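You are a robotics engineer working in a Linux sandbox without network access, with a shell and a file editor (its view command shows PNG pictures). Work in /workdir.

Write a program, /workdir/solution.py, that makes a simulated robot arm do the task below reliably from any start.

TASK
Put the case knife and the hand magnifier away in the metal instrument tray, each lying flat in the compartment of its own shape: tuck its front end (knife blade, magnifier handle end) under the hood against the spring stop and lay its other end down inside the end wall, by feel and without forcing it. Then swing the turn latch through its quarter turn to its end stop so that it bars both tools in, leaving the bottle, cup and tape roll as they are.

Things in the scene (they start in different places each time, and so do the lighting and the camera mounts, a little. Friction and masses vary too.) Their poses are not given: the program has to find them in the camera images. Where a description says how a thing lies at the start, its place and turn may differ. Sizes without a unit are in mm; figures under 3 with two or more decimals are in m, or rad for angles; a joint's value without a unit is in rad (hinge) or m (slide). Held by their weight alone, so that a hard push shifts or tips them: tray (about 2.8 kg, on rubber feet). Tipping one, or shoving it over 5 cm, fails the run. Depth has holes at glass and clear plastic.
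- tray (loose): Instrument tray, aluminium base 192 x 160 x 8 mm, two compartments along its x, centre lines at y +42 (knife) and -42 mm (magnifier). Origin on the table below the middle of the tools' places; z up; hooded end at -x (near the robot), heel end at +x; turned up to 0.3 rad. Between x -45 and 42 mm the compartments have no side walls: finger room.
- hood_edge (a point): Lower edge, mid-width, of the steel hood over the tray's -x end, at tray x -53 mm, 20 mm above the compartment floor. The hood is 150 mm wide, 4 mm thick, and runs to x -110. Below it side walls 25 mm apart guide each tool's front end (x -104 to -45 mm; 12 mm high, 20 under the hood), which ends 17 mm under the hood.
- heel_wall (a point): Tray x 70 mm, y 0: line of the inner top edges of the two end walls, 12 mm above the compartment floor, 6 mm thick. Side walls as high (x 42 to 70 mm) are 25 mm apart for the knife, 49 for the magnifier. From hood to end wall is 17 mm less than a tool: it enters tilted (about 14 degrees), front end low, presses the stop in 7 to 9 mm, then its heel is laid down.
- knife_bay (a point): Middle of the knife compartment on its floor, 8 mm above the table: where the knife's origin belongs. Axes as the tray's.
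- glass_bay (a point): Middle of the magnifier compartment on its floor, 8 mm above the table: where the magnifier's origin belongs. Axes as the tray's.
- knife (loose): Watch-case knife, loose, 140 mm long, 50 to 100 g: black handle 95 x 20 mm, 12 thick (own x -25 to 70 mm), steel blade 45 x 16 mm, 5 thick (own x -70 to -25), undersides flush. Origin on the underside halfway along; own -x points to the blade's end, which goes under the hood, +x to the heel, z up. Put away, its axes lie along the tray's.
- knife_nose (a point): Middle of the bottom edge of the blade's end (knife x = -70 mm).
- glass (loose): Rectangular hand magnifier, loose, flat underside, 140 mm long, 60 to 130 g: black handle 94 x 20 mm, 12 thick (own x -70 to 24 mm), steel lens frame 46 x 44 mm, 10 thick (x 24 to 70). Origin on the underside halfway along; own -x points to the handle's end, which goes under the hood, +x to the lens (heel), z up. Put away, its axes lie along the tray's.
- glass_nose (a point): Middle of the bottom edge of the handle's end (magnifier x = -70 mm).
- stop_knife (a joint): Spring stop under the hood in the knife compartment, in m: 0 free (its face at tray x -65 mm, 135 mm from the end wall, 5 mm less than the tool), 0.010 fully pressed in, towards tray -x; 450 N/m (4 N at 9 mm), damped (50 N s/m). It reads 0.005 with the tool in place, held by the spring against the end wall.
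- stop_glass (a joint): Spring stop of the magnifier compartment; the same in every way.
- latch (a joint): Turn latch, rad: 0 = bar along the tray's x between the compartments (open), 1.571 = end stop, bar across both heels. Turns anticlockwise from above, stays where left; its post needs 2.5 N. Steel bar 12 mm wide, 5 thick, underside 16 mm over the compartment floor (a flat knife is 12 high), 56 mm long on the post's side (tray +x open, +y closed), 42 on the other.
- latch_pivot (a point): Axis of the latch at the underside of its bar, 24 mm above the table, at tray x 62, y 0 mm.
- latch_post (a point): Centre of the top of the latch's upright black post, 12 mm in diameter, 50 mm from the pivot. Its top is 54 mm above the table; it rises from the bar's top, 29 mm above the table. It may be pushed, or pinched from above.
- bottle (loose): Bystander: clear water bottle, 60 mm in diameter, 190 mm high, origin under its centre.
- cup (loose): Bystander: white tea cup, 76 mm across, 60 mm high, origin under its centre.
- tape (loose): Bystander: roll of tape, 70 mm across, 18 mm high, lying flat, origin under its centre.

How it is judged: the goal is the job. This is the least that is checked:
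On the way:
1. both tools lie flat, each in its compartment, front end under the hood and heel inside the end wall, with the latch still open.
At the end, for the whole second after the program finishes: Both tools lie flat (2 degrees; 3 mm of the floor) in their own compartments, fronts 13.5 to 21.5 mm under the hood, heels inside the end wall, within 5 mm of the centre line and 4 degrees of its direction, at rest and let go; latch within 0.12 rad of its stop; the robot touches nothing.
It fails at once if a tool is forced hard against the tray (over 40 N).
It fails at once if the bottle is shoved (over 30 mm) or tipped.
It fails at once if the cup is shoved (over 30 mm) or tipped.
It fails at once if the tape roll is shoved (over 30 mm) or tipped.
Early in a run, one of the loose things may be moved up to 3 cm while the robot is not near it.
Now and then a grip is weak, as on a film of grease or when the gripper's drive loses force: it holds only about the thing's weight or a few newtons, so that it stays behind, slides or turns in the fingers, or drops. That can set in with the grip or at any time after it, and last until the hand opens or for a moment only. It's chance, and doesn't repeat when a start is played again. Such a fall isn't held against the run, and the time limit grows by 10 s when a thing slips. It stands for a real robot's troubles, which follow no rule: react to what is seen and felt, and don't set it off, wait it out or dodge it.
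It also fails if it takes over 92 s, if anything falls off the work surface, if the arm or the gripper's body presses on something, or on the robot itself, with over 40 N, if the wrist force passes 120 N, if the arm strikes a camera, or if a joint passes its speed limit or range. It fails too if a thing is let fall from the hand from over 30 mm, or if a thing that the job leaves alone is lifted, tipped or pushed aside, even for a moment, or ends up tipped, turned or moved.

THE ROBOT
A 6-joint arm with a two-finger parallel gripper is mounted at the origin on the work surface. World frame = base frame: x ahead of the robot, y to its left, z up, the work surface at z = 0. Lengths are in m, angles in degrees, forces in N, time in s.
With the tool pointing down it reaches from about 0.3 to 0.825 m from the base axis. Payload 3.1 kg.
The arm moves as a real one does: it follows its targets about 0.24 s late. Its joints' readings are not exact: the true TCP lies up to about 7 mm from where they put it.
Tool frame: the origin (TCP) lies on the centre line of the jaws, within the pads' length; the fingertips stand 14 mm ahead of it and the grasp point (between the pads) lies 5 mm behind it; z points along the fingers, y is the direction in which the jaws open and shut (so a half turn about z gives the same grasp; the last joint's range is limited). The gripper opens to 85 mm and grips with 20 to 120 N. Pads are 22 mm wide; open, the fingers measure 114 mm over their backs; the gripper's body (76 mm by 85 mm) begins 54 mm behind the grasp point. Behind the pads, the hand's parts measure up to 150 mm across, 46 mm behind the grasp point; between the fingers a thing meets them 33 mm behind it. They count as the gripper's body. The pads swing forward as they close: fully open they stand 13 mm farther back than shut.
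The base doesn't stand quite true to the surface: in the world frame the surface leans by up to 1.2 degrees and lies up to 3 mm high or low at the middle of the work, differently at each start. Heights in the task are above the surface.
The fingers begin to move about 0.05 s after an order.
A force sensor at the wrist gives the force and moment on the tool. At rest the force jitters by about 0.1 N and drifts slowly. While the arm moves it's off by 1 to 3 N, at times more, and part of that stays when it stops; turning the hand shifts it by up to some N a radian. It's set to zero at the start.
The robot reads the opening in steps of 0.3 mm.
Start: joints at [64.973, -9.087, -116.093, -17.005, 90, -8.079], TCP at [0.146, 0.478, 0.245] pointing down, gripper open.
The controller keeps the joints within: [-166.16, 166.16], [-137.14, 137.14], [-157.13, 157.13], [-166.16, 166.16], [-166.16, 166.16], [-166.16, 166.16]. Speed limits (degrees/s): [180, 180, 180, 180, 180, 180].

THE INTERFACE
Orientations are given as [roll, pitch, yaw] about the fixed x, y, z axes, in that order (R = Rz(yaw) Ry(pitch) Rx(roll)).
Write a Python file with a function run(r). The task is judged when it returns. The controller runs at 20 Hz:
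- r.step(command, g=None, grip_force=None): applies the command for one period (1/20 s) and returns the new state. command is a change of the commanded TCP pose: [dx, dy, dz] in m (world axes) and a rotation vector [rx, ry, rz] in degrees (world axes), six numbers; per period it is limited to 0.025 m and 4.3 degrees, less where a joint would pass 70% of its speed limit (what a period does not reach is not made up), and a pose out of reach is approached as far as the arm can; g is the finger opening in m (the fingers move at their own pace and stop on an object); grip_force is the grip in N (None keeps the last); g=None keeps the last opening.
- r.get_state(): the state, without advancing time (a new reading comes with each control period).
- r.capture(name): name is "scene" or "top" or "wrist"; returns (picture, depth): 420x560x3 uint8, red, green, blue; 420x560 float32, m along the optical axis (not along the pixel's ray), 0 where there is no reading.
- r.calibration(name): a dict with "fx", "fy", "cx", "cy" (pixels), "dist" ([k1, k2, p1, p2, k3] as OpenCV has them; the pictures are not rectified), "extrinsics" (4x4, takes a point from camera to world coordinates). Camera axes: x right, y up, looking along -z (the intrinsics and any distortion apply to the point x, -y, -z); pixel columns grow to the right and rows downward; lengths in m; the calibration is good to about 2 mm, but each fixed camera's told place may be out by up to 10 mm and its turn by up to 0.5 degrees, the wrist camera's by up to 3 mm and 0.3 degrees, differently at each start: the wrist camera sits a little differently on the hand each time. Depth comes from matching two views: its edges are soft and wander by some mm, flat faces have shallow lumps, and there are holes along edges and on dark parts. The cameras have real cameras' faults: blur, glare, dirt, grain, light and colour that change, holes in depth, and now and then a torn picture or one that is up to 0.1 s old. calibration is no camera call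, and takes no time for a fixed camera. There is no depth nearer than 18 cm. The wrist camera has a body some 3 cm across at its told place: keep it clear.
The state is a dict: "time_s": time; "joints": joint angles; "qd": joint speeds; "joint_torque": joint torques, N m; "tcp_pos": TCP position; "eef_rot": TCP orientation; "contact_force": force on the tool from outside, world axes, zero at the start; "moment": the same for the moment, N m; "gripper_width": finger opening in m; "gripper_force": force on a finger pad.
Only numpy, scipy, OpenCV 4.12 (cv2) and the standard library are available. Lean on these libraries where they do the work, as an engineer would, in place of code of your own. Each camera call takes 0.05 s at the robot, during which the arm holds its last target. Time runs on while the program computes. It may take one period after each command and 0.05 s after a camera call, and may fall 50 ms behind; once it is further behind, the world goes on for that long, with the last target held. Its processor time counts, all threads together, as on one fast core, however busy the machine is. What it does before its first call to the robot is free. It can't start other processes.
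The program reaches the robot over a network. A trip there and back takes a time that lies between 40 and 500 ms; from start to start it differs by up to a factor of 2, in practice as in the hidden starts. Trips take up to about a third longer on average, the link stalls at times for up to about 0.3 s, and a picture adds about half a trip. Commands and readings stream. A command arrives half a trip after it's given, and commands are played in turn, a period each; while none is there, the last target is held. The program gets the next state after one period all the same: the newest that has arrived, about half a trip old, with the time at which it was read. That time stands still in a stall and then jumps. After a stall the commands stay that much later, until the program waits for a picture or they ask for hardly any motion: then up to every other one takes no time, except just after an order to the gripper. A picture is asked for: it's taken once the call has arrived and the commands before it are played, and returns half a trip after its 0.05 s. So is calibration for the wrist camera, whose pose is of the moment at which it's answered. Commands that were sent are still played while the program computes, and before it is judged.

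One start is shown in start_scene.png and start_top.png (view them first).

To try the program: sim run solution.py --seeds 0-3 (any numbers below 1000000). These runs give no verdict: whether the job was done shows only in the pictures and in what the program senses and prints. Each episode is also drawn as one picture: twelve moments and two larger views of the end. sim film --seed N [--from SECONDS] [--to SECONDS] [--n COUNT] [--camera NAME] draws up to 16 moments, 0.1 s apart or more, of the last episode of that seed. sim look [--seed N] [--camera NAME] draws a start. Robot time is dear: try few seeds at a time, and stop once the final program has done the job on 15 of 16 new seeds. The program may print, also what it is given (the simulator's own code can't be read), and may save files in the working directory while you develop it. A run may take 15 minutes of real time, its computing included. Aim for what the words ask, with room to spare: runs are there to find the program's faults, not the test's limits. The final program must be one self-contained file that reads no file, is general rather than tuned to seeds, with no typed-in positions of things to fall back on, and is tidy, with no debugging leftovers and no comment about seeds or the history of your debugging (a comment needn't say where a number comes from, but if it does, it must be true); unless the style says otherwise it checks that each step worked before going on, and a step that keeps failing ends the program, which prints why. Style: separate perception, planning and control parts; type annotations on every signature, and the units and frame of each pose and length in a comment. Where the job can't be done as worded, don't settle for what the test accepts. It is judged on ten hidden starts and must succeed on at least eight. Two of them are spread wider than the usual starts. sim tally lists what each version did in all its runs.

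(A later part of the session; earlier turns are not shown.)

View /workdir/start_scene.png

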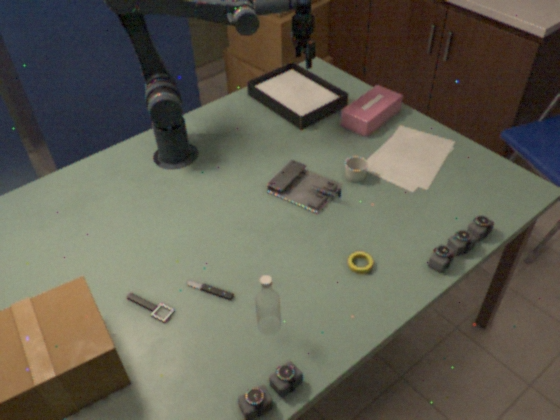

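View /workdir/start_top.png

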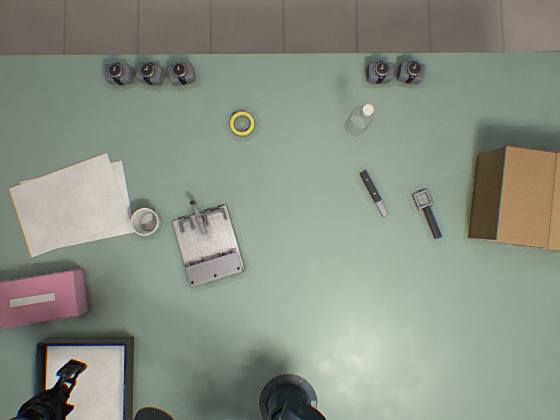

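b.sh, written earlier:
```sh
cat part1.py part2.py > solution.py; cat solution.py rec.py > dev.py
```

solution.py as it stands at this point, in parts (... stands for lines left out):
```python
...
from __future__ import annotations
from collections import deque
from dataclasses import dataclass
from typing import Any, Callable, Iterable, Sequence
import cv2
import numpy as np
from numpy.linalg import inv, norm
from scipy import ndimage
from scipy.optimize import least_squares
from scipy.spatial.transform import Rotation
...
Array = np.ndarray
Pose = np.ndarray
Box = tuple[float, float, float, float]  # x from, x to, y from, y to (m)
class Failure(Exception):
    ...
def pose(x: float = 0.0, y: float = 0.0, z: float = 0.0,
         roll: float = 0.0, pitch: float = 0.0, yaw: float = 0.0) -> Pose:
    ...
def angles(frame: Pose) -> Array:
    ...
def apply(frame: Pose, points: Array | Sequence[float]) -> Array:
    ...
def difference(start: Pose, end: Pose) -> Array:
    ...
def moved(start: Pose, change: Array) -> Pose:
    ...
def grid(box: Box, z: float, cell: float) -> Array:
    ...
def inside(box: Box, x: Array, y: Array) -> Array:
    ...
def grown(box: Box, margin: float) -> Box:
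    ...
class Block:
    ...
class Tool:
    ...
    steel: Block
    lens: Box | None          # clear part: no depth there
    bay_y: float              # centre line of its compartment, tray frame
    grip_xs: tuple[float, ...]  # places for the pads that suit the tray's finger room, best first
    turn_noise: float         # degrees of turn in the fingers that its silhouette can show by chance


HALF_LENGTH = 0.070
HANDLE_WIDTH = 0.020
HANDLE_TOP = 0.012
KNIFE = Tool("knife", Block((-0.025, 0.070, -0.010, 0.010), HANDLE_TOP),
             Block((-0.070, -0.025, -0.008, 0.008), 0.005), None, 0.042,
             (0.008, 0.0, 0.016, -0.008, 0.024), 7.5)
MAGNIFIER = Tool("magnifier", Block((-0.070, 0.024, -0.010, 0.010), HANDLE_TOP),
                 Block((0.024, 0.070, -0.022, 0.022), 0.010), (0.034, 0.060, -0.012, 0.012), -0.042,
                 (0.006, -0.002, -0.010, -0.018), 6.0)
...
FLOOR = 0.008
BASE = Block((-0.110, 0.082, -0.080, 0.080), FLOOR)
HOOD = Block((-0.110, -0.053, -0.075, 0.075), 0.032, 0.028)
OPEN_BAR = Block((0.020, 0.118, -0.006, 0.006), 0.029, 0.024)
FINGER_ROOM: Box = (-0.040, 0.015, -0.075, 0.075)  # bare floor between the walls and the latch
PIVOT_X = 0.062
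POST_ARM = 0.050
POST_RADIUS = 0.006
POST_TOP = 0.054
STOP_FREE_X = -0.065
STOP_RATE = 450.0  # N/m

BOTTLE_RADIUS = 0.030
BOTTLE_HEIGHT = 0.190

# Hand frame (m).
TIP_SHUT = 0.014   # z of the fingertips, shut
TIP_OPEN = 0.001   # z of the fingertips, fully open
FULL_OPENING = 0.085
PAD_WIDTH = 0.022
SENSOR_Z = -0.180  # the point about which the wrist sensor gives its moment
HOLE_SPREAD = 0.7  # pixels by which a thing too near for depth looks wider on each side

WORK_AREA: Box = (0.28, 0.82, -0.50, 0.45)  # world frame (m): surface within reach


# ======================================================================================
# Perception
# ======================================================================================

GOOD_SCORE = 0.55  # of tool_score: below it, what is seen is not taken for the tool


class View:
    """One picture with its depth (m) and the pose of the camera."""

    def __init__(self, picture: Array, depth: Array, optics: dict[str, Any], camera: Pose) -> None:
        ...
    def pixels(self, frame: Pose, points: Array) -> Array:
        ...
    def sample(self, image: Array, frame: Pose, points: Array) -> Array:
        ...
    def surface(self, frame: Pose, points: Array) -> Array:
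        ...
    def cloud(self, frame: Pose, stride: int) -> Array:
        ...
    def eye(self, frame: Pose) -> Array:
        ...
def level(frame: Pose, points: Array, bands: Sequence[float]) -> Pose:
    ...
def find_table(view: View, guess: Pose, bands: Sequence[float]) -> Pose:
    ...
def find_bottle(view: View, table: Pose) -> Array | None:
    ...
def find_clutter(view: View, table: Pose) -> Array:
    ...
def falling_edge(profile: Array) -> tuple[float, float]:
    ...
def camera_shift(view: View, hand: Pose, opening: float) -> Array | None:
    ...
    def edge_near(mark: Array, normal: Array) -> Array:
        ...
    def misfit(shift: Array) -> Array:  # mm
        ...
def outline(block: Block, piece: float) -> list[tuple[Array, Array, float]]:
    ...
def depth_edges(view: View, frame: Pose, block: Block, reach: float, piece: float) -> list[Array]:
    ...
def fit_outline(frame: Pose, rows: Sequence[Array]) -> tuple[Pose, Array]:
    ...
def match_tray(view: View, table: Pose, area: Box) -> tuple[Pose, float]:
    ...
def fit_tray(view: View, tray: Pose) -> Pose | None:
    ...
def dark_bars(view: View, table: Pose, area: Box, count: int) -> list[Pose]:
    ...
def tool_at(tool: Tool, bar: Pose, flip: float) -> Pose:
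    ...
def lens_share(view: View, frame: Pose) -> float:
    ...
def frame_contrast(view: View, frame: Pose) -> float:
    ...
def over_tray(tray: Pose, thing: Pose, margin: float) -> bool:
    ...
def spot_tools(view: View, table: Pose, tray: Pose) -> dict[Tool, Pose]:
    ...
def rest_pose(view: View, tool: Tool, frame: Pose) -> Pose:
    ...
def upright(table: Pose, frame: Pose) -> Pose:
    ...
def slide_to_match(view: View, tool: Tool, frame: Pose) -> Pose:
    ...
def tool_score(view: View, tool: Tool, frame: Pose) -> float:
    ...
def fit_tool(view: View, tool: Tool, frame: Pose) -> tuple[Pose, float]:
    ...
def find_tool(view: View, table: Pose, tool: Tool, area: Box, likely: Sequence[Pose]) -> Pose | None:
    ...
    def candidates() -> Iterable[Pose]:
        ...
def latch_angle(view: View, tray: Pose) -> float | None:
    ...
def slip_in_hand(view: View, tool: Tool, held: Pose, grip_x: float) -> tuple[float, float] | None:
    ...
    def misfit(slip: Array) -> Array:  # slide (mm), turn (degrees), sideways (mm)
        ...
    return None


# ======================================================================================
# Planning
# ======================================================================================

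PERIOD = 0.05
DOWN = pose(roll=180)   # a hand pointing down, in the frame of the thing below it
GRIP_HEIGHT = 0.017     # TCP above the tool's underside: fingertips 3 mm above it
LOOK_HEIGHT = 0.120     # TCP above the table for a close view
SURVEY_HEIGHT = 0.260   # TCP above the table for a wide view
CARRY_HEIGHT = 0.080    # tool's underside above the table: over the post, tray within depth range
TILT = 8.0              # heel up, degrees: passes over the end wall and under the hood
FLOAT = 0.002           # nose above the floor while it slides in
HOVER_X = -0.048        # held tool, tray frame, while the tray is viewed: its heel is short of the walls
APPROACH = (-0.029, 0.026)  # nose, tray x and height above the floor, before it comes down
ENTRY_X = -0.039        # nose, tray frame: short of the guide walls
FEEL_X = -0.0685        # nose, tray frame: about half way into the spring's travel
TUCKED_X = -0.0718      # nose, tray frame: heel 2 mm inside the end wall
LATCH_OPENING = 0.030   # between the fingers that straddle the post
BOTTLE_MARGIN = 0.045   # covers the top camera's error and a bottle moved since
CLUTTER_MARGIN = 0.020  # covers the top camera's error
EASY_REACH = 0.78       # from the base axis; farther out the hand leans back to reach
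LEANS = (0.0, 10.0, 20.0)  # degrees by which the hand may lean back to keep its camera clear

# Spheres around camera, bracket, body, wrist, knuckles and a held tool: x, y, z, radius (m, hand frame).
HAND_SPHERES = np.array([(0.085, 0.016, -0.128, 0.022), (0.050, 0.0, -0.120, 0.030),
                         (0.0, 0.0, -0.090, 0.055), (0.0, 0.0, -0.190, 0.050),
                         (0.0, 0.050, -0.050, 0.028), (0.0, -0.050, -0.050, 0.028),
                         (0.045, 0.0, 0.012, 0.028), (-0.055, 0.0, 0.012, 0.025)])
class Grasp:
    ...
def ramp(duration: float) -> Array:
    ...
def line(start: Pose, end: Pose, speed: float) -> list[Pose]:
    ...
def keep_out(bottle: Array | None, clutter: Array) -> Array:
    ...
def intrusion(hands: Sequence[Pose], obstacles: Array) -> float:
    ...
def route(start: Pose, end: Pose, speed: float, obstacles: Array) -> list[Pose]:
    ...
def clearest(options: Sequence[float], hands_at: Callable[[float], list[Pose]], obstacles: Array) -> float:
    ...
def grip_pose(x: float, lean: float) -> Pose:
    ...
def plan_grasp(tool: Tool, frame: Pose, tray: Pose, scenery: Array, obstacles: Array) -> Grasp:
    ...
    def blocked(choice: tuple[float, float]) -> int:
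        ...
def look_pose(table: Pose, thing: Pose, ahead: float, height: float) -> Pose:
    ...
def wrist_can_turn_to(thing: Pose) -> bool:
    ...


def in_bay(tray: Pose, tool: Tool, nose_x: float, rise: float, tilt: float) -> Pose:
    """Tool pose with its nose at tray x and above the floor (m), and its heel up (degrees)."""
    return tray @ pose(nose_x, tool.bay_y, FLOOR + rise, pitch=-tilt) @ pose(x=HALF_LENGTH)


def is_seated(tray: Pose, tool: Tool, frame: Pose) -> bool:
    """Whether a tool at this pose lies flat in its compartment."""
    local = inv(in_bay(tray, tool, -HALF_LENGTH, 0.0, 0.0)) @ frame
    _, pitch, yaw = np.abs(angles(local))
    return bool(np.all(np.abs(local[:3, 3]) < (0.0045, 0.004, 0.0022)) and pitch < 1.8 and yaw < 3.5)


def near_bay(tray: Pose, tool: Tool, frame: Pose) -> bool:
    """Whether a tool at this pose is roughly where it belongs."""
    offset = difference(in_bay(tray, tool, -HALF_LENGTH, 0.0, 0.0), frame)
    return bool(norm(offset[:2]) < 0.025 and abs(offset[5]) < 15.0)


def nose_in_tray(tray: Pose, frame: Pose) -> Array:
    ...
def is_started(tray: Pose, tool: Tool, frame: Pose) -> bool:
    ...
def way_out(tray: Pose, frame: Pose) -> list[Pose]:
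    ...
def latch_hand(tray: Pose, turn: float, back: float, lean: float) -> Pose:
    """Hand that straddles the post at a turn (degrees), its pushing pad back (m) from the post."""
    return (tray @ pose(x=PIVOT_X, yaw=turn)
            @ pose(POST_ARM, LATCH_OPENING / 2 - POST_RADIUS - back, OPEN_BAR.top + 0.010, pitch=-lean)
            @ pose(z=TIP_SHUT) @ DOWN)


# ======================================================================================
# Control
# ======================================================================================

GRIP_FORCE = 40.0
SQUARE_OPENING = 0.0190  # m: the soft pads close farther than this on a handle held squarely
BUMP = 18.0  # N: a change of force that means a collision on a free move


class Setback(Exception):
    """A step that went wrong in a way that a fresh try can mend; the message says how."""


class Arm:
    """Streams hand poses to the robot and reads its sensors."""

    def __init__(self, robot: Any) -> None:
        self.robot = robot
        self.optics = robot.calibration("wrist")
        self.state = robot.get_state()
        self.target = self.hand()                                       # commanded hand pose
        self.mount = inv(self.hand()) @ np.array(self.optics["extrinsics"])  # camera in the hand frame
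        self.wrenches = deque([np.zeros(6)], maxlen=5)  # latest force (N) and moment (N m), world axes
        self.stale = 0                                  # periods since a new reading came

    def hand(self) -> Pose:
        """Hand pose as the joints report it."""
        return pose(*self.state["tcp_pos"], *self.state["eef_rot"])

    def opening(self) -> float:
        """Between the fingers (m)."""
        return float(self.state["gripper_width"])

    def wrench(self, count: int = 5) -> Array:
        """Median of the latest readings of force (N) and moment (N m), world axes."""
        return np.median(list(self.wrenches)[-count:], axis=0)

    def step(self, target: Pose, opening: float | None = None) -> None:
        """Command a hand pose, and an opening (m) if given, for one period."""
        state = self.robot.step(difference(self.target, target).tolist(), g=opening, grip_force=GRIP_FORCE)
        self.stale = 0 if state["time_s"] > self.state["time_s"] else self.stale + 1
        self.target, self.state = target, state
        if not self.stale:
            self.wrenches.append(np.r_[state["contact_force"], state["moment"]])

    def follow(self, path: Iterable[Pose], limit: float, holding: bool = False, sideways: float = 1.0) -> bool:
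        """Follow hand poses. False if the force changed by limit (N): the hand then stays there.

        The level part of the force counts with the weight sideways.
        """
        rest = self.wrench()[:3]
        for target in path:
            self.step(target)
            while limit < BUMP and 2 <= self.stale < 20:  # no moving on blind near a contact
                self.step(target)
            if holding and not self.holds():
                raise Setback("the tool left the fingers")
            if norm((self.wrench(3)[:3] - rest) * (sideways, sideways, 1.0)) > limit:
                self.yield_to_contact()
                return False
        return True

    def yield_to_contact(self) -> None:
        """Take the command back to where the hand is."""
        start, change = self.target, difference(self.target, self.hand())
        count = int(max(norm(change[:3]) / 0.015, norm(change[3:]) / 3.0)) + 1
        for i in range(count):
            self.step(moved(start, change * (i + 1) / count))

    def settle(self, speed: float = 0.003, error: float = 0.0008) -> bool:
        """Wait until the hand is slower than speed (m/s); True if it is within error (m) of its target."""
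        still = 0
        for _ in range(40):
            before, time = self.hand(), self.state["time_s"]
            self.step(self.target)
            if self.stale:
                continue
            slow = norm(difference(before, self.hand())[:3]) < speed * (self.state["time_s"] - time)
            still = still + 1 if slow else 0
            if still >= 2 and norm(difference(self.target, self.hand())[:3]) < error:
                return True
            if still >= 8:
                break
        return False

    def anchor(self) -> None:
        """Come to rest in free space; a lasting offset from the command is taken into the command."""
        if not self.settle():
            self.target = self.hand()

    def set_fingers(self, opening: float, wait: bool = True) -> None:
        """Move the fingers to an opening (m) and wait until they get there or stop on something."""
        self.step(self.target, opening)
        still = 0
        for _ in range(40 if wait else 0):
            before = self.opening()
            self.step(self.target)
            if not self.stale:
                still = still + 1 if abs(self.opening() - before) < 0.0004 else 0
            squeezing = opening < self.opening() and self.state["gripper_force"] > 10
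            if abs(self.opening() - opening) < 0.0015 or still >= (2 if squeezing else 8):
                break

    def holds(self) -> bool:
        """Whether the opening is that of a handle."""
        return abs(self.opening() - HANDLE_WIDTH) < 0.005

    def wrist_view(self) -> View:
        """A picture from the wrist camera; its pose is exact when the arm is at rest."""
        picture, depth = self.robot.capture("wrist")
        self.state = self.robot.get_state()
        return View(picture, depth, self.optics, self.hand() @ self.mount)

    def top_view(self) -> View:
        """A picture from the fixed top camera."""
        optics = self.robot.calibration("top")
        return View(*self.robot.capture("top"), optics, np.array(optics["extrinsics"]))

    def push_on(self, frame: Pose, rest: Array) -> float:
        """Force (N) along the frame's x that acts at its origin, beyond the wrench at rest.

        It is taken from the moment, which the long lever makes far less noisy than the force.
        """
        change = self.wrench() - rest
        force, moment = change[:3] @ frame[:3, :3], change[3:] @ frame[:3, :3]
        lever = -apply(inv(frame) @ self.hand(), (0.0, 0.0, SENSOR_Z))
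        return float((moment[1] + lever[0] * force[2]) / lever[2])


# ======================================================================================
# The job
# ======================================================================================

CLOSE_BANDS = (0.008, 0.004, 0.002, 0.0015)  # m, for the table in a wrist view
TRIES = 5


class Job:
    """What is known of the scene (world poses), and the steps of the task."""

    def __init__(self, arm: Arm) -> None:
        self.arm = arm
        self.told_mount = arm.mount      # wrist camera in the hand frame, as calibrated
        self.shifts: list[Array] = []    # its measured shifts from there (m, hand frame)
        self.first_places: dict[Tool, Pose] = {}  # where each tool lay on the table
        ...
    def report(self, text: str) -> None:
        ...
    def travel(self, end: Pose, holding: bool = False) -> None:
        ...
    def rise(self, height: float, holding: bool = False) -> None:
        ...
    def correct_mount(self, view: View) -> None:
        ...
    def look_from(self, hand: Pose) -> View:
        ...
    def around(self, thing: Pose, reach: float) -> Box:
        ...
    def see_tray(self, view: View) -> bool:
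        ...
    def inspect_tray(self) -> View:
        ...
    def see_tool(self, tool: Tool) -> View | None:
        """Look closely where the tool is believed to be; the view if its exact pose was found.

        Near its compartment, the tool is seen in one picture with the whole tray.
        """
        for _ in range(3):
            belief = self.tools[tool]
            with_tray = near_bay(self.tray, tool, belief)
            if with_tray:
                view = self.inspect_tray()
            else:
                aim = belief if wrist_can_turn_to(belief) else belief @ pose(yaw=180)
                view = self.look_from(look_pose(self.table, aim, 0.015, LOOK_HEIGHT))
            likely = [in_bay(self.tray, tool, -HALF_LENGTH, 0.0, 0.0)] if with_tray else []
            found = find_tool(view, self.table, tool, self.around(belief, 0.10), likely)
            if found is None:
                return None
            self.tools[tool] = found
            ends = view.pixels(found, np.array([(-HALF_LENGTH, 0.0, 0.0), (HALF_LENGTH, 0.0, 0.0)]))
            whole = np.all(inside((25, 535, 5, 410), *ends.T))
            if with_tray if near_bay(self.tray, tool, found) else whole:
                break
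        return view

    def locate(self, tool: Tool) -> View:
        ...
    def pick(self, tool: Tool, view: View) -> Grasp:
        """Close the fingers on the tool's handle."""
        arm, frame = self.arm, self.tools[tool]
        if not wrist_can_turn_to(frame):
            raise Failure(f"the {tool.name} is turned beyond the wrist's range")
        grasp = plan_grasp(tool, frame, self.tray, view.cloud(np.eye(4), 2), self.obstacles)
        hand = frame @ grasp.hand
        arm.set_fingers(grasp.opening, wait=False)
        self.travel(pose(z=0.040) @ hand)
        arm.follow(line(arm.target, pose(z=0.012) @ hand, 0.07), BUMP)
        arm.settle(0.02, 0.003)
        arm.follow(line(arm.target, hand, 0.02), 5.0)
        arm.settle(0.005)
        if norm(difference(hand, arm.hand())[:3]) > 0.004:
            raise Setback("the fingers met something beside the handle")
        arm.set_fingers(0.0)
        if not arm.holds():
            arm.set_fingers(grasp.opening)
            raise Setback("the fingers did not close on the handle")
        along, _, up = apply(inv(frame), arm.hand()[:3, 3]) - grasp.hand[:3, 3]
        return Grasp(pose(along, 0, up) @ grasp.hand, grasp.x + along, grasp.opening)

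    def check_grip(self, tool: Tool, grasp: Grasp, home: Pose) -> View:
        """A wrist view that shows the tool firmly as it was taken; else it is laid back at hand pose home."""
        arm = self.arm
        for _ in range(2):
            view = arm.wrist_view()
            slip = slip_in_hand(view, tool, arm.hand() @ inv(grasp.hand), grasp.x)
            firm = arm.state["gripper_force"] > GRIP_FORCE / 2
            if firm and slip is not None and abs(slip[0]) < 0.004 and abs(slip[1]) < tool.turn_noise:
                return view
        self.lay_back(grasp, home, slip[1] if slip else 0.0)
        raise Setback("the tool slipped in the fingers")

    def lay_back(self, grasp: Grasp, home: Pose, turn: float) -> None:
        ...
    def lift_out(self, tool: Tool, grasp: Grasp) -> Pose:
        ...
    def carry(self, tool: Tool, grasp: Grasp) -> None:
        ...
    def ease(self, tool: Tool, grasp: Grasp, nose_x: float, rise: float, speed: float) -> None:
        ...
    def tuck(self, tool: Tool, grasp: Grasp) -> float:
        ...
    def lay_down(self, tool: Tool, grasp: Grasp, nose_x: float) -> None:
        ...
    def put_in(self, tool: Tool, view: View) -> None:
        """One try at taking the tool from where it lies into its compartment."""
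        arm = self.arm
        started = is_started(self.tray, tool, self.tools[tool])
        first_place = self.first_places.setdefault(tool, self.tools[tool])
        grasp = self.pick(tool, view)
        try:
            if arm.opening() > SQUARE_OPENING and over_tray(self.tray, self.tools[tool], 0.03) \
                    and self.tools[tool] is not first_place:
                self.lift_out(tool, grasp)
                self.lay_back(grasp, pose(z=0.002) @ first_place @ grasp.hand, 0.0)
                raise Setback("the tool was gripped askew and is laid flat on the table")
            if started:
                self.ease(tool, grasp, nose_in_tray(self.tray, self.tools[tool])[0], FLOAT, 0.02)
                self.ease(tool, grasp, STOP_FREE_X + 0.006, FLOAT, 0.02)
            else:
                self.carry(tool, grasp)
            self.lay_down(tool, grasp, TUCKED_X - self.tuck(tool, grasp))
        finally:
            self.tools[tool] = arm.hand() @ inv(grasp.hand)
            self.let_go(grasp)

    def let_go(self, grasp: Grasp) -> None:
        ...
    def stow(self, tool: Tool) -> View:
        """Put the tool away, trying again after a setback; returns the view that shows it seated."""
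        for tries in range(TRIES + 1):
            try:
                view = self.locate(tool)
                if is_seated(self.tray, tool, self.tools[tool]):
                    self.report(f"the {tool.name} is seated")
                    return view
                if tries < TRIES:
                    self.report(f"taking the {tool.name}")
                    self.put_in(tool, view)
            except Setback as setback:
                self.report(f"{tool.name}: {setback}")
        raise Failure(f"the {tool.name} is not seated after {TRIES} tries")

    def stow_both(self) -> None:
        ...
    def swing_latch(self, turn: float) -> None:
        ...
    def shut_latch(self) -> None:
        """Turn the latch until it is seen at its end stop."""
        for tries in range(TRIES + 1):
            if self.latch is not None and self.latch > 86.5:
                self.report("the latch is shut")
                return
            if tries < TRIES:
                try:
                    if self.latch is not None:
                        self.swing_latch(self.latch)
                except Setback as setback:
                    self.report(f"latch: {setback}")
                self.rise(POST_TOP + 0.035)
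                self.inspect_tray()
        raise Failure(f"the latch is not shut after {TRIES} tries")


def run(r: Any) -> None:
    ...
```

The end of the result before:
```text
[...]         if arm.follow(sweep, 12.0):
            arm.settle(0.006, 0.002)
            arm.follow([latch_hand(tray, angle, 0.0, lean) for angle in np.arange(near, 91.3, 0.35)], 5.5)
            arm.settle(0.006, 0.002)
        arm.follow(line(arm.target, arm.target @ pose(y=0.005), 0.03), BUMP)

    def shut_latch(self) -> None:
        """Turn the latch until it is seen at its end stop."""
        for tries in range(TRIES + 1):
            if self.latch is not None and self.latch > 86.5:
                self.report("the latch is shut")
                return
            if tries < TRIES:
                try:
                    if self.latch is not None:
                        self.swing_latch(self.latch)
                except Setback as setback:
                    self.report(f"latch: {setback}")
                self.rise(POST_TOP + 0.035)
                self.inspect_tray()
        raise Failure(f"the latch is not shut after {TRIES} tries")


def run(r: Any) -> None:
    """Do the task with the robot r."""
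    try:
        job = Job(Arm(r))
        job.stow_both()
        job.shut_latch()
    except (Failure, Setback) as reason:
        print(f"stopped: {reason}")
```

```bash
cd /workdir; python3 - <<'E'
def rep(a,b):
    global s
    assert s.count(a)==1,(s.count(a),a)
    s=s.replace(a,b)
s=open('part2.py').read()
rep('''    def wrist_view(self)''','''    def holds_firmly(self) -> bool:
        """Whether a handle is held with something like the ordered force."""
        return self.holds() and self.state["gripper_force"] > GRIP_FORCE / 2

    def wrist_view(self)''')
rep('''        if not arm.holds():
            arm.set_fingers(grasp.opening)
            raise Setback("the fingers did not close on the handle")''','''        if not arm.holds_firmly():
            arm.set_fingers(grasp.opening)
            raise Setback("the fingers did not close firmly on the handle")''')
rep('''            firm = arm.state["gripper_force"] > GRIP_FORCE / 2
            if firm and slip is not None and abs(slip[0]) < 0.004 and abs(slip[1]) < tool.turn_noise:''',
'''            if arm.holds_firmly() and slip and abs(slip[0]) < 0.004 and abs(slip[1]) < tool.turn_noise:''')
rep('''        started = is_started(self.tray, tool, self.tools[tool])
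        first_place = self.first_places.setdefault(tool, self.tools[tool])
        grasp = self.pick(tool, view)
        try:
            if arm.opening() > SQUARE_OPENING and over_tray(self.tray, self.tools[tool], 0.03) \\
                    and self.tools[tool] is not first_place:
''','''        first_place = self.first_places.setdefault(tool, frame)
        on_table = (inv(self.table) @ frame)[2, 3] < 0.002
        grasp = self.pick(tool, view)
        try:
            if not on_table and arm.opening() > SQUARE_OPENING:
''')
rep('''its compartment."""
        arm = self.arm
        first_place''','''its compartment."""
        arm, frame = self.arm, self.tools[tool]
        first_place''')
rep('''            if started:
                self.ease(tool, grasp, nose_in_tray(self.tray, self.tools[tool])[0], FLOAT, 0.02)''','''            if is_started(self.tray, tool, frame):
                self.ease(tool, grasp, nose_in_tray(self.tray, frame)[0], FLOAT, 0.02)''')
rep('''def is_seated(tray: Pose, tool: Tool, frame: Pose) -> bool:
    """Whether a tool at this pose lies flat in its compartment."""
    local = inv(in_bay(tray, tool, -HALF_LENGTH, 0.0, 0.0)) @ frame
''','''def seat(tray: Pose, tool: Tool) -> Pose:
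    """Pose of the tool when it is put away."""
    return in_bay(tray, tool, -HALF_LENGTH, 0.0, 0.0)


def is_seated(tray: Pose, tool: Tool, frame: Pose) -> bool:
    """Whether a tool at this pose lies flat in its compartment."""
    local = inv(seat(tray, tool)) @ frame
''')
rep("difference(in_bay(tray, tool, -HALF_LENGTH, 0.0, 0.0), frame)","difference(seat(tray, tool), frame)")
rep("[in_bay(self.tray, tool, -HALF_LENGTH, 0.0, 0.0)]","[seat(self.tray, tool)]")
rep('''            if with_tray if near_bay(self.tray, tool, found) else whole:
                break''','''            well_seen = with_tray if near_bay(self.tray, tool, found) else whole
            if well_seen:
                break''')
rep('''                    self.report(f"the {tool.name} is seated")
''','''                    local = inv(seat(self.tray, tool)) @ self.tools[tool]
                    self.report(f"the {tool.name} is seated: x, y, z off by {np.round(local[:3, 3] * 1000, 1)} mm,"
                                f" pitch and yaw by {np.round(angles(local)[1:], 1)} degrees")
''')
rep('self.report("the latch is shut")','self.report(f"the latch is shut at {self.latch:.1f} degrees")')
rep("PERIOD = 0.05\n","# Lengths in m.\nPERIOD = 0.05           # s\n")
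rep("GRIP_FORCE = 40.0\n","GRIP_FORCE = 40.0  # N\n")
rep("TRIES = 5\n","TRIES = 5  # at each tool and at the latch\n")
rep("EASY_REACH = 0.78       # from the base axis;","EASY_REACH = 0.78       # TCP from the base axis;")
rep("# no moving on blind near a contact","# near a contact, wait out a stall of the link")
rep('''    """What is known of the scene (world poses), and the steps of the task."""
''','''    """The steps of the task, and what is known of the scene: world poses of table, tray and tools."""
''')
open('part2.py','w').write(s)
s=open('part1.py').read()
rep('''HALF_LENGTH = 0.070
HANDLE_WIDTH''','''# Tool frame (m).
HALF_LENGTH = 0.070
HANDLE_WIDTH''')
rep("BOTTLE_RADIUS = 0.030\n","# Bottle frame (m).\nBOTTLE_RADIUS = 0.030\n")
rep("HOLE_SPREAD = 0.7  # pixels by which a thing too near for depth looks wider on each side\n","")
rep("GOOD_SCORE = 0.55","HOLE_SPREAD = 0.7  # pixels by which a thing too near for depth looks wider on each side\nGOOD_SCORE = 0.55")
open('part1.py','w').write(s)
E
sh b.sh; awk 'length>115{print FILENAME": "FNR": "length}' solution.py; wc -l solution.py; python3 -c "import solution"; sim run solution.py --seeds 100-107 > f1.txt; grep -v -e printed f1.txt
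```

```text
1258 solution.py
seed 100: ran (58.23 s, 2.06 s of it while the program computed)
  peaks (forces smoothed over 0.04 s; joint_speed as a share of its limit): {'wrist_N': 7.89, 'joint_speed': 0.41}
      4.6 s  taking the knife
      8.4 s  knife: the tool left the fingers
      9.6 s  taking the knife
     25.8 s  the knife is seated: x, y, z off by [0.5 0.6 0.2] mm, pitch and yaw by [-0.  -0.8] degrees
     29.8 s  taking the magnifier
     46.7 s  the magnifier is seated: x, y, z off by [ 0.8 -0.4  0.3] mm, pitch and yaw by [-0.2 -0.1] degrees
     56.6 s  the latch is shut at 90.2 degrees
seed 101: ran (56.98 s, 2.25 s of it while the program computed)
  peaks (forces smoothed over 0.04 s; joint_speed as a share of its limit): {'wrist_N': 11.48, 'joint_speed': 0.58}
      6.6 s  taking the knife
     24.9 s  the knife is seated: x, y, z off by [0.3 0.2 0.2] mm, pitch and yaw by [-0.5 -0.3] degrees
     28.1 s  taking the magnifier
     45.0 s  the magnifier is seated: x, y, z off by [1.1 0.1 0.5] mm, pitch and yaw by [-0.3  0.5] degrees
     55.5 s  the latch is shut at 90.3 degrees
seed 102: ran (51.34 s, 2.08 s of it while the program computed)
  peaks (forces smoothed over 0.04 s; joint_speed as a share of its limit): {'wrist_N': 10.35, 'joint_speed': 0.39}
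      5.8 s  taking the knife
     21.1 s  the knife is seated: x, y, z off by [1.7 0.  0.3] mm, pitch and yaw by [-0.2 -0.6] degrees
     23.7 s  taking the magnifier
     39.4 s  the magnifier is seated: x, y, z off by [0.2 0.3 0.3] mm, pitch and yaw by [-0.   0.7] degrees
     49.8 s  the latch is shut at 90.2 degrees
seed 103: ran (51.78 s, 2.02 s of it while the program computed)
  peaks (forces smoothed over 0.04 s; joint_speed as a share of its limit): {'wrist_N': 7.82, 'joint_speed': 0.38}
      4.5 s  taking the knife
     20.5 s  the knife is seated: x, y, z off by [1.5 0.4 0.3] mm, pitch and yaw by [0.1 0. ] degrees
     23.6 s  taking the magnifier
     39.9 s  the magnifier is seated: x, y, z off by [1.  0.5 0.2] mm, pitch and yaw by [-0.1 -0.5] degrees
     50.3 s  the latch is shut at 89.7 degrees
seed 104: ran (52.68 s, 2.04 s of it while the program computed)
  peaks (forces smoothed over 0.04 s; joint_speed as a share of its limit): {'wrist_N': 11.44, 'joint_speed': 0.38}
      4.7 s  taking the knife
     20.8 s  the knife is seated: x, y, z off by [0.5 0.5 0.1] mm, pitch and yaw by [-0.2  0.2] degrees
     24.0 s  taking the magnifier
     40.7 s  the magnifier is seated: x, y, z off by [0.6 0.2 0.2] mm, pitch and yaw by [0.1 0.2] degrees
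     51.1 s  the latch is shut at 90.1 degrees
seed 105: ran (53.93 s, 2.11 s of it while the program computed)
  peaks (forces smoothed over 0.04 s; joint_speed as a share of its limit): {'wrist_N': 10.39, 'joint_speed': 0.38}
      5.2 s  taking the knife
     23.1 s  the knife is seated: x, y, z off by [0.5 1.1 0.1] mm, pitch and yaw by [-0.   0.3] degrees
     25.9 s  taking the magnifier
     42.2 s  the magnifier is seated: x, y, z off by [0.3 0.3 0.1] mm, pitch and yaw by [0.4 0.1] degrees
     52.4 s  the latch is shut at 90.1 degrees
seed 106: ran (52.28 s, 2.37 s of it while the program computed)
  peaks (forces smoothed over 0.04 s; joint_speed as a share of its limit): {'wrist_N': 11.51, 'joint_speed': 0.4}
      5.3 s  taking the knife
     20.8 s  the knife is seated: x, y, z off by [ 1.2 -0.2  0.1] mm, pitch and yaw by [-0.1  0.3] degrees
     24.3 s  taking the magnifier
     40.3 s  the magnifier is seated: x, y, z off by [1.  0.4 0.2] mm, pitch and yaw by [ 0.2 -0.7] degrees
     50.7 s  the latch is shut at 89.6 degrees
seed 107: ran (53.53 s, 2.08 s of it while the program computed)
  peaks (forces smoothed over 0.04 s; joint_speed as a share of its limit): {'wrist_N': 9.94, 'joint_speed': 0.44}
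      6.0 s  taking the knife
     22.0 s  the knife is seated: x, y, z off by [ 1.3 -0.6  0.2] mm, pitch and yaw by [-0.1  0.1] degrees
     24.7 s  taking the magnifier
     41.7 s  the magnifier is seated: x, y, z off by [1.6 0.7 0.3] mm, pitch and yaw by [-0.2  0.3] degrees
     52.0 s  the latch is shut at 90.2 degrees
seed 100 drawn, picture: /workdir/pics/film_46_100.png
seed 101 drawn, picture: /workdir/pics/film_46_101.png
seed 102 drawn, picture: /workdir/pics/film_46_102.png
seed 103 drawn, picture: /workdir/pics/film_46_103.png
seed 104 drawn, picture: /workdir/pics/film_46_104.png
seed 105 drawn, picture: /workdir/pics/film_46_105.png
seed 106 drawn, picture: /workdir/pics/film_46_106.png
seed 107 drawn, picture: /workdir/pics/film_46_107.png
8 run
```

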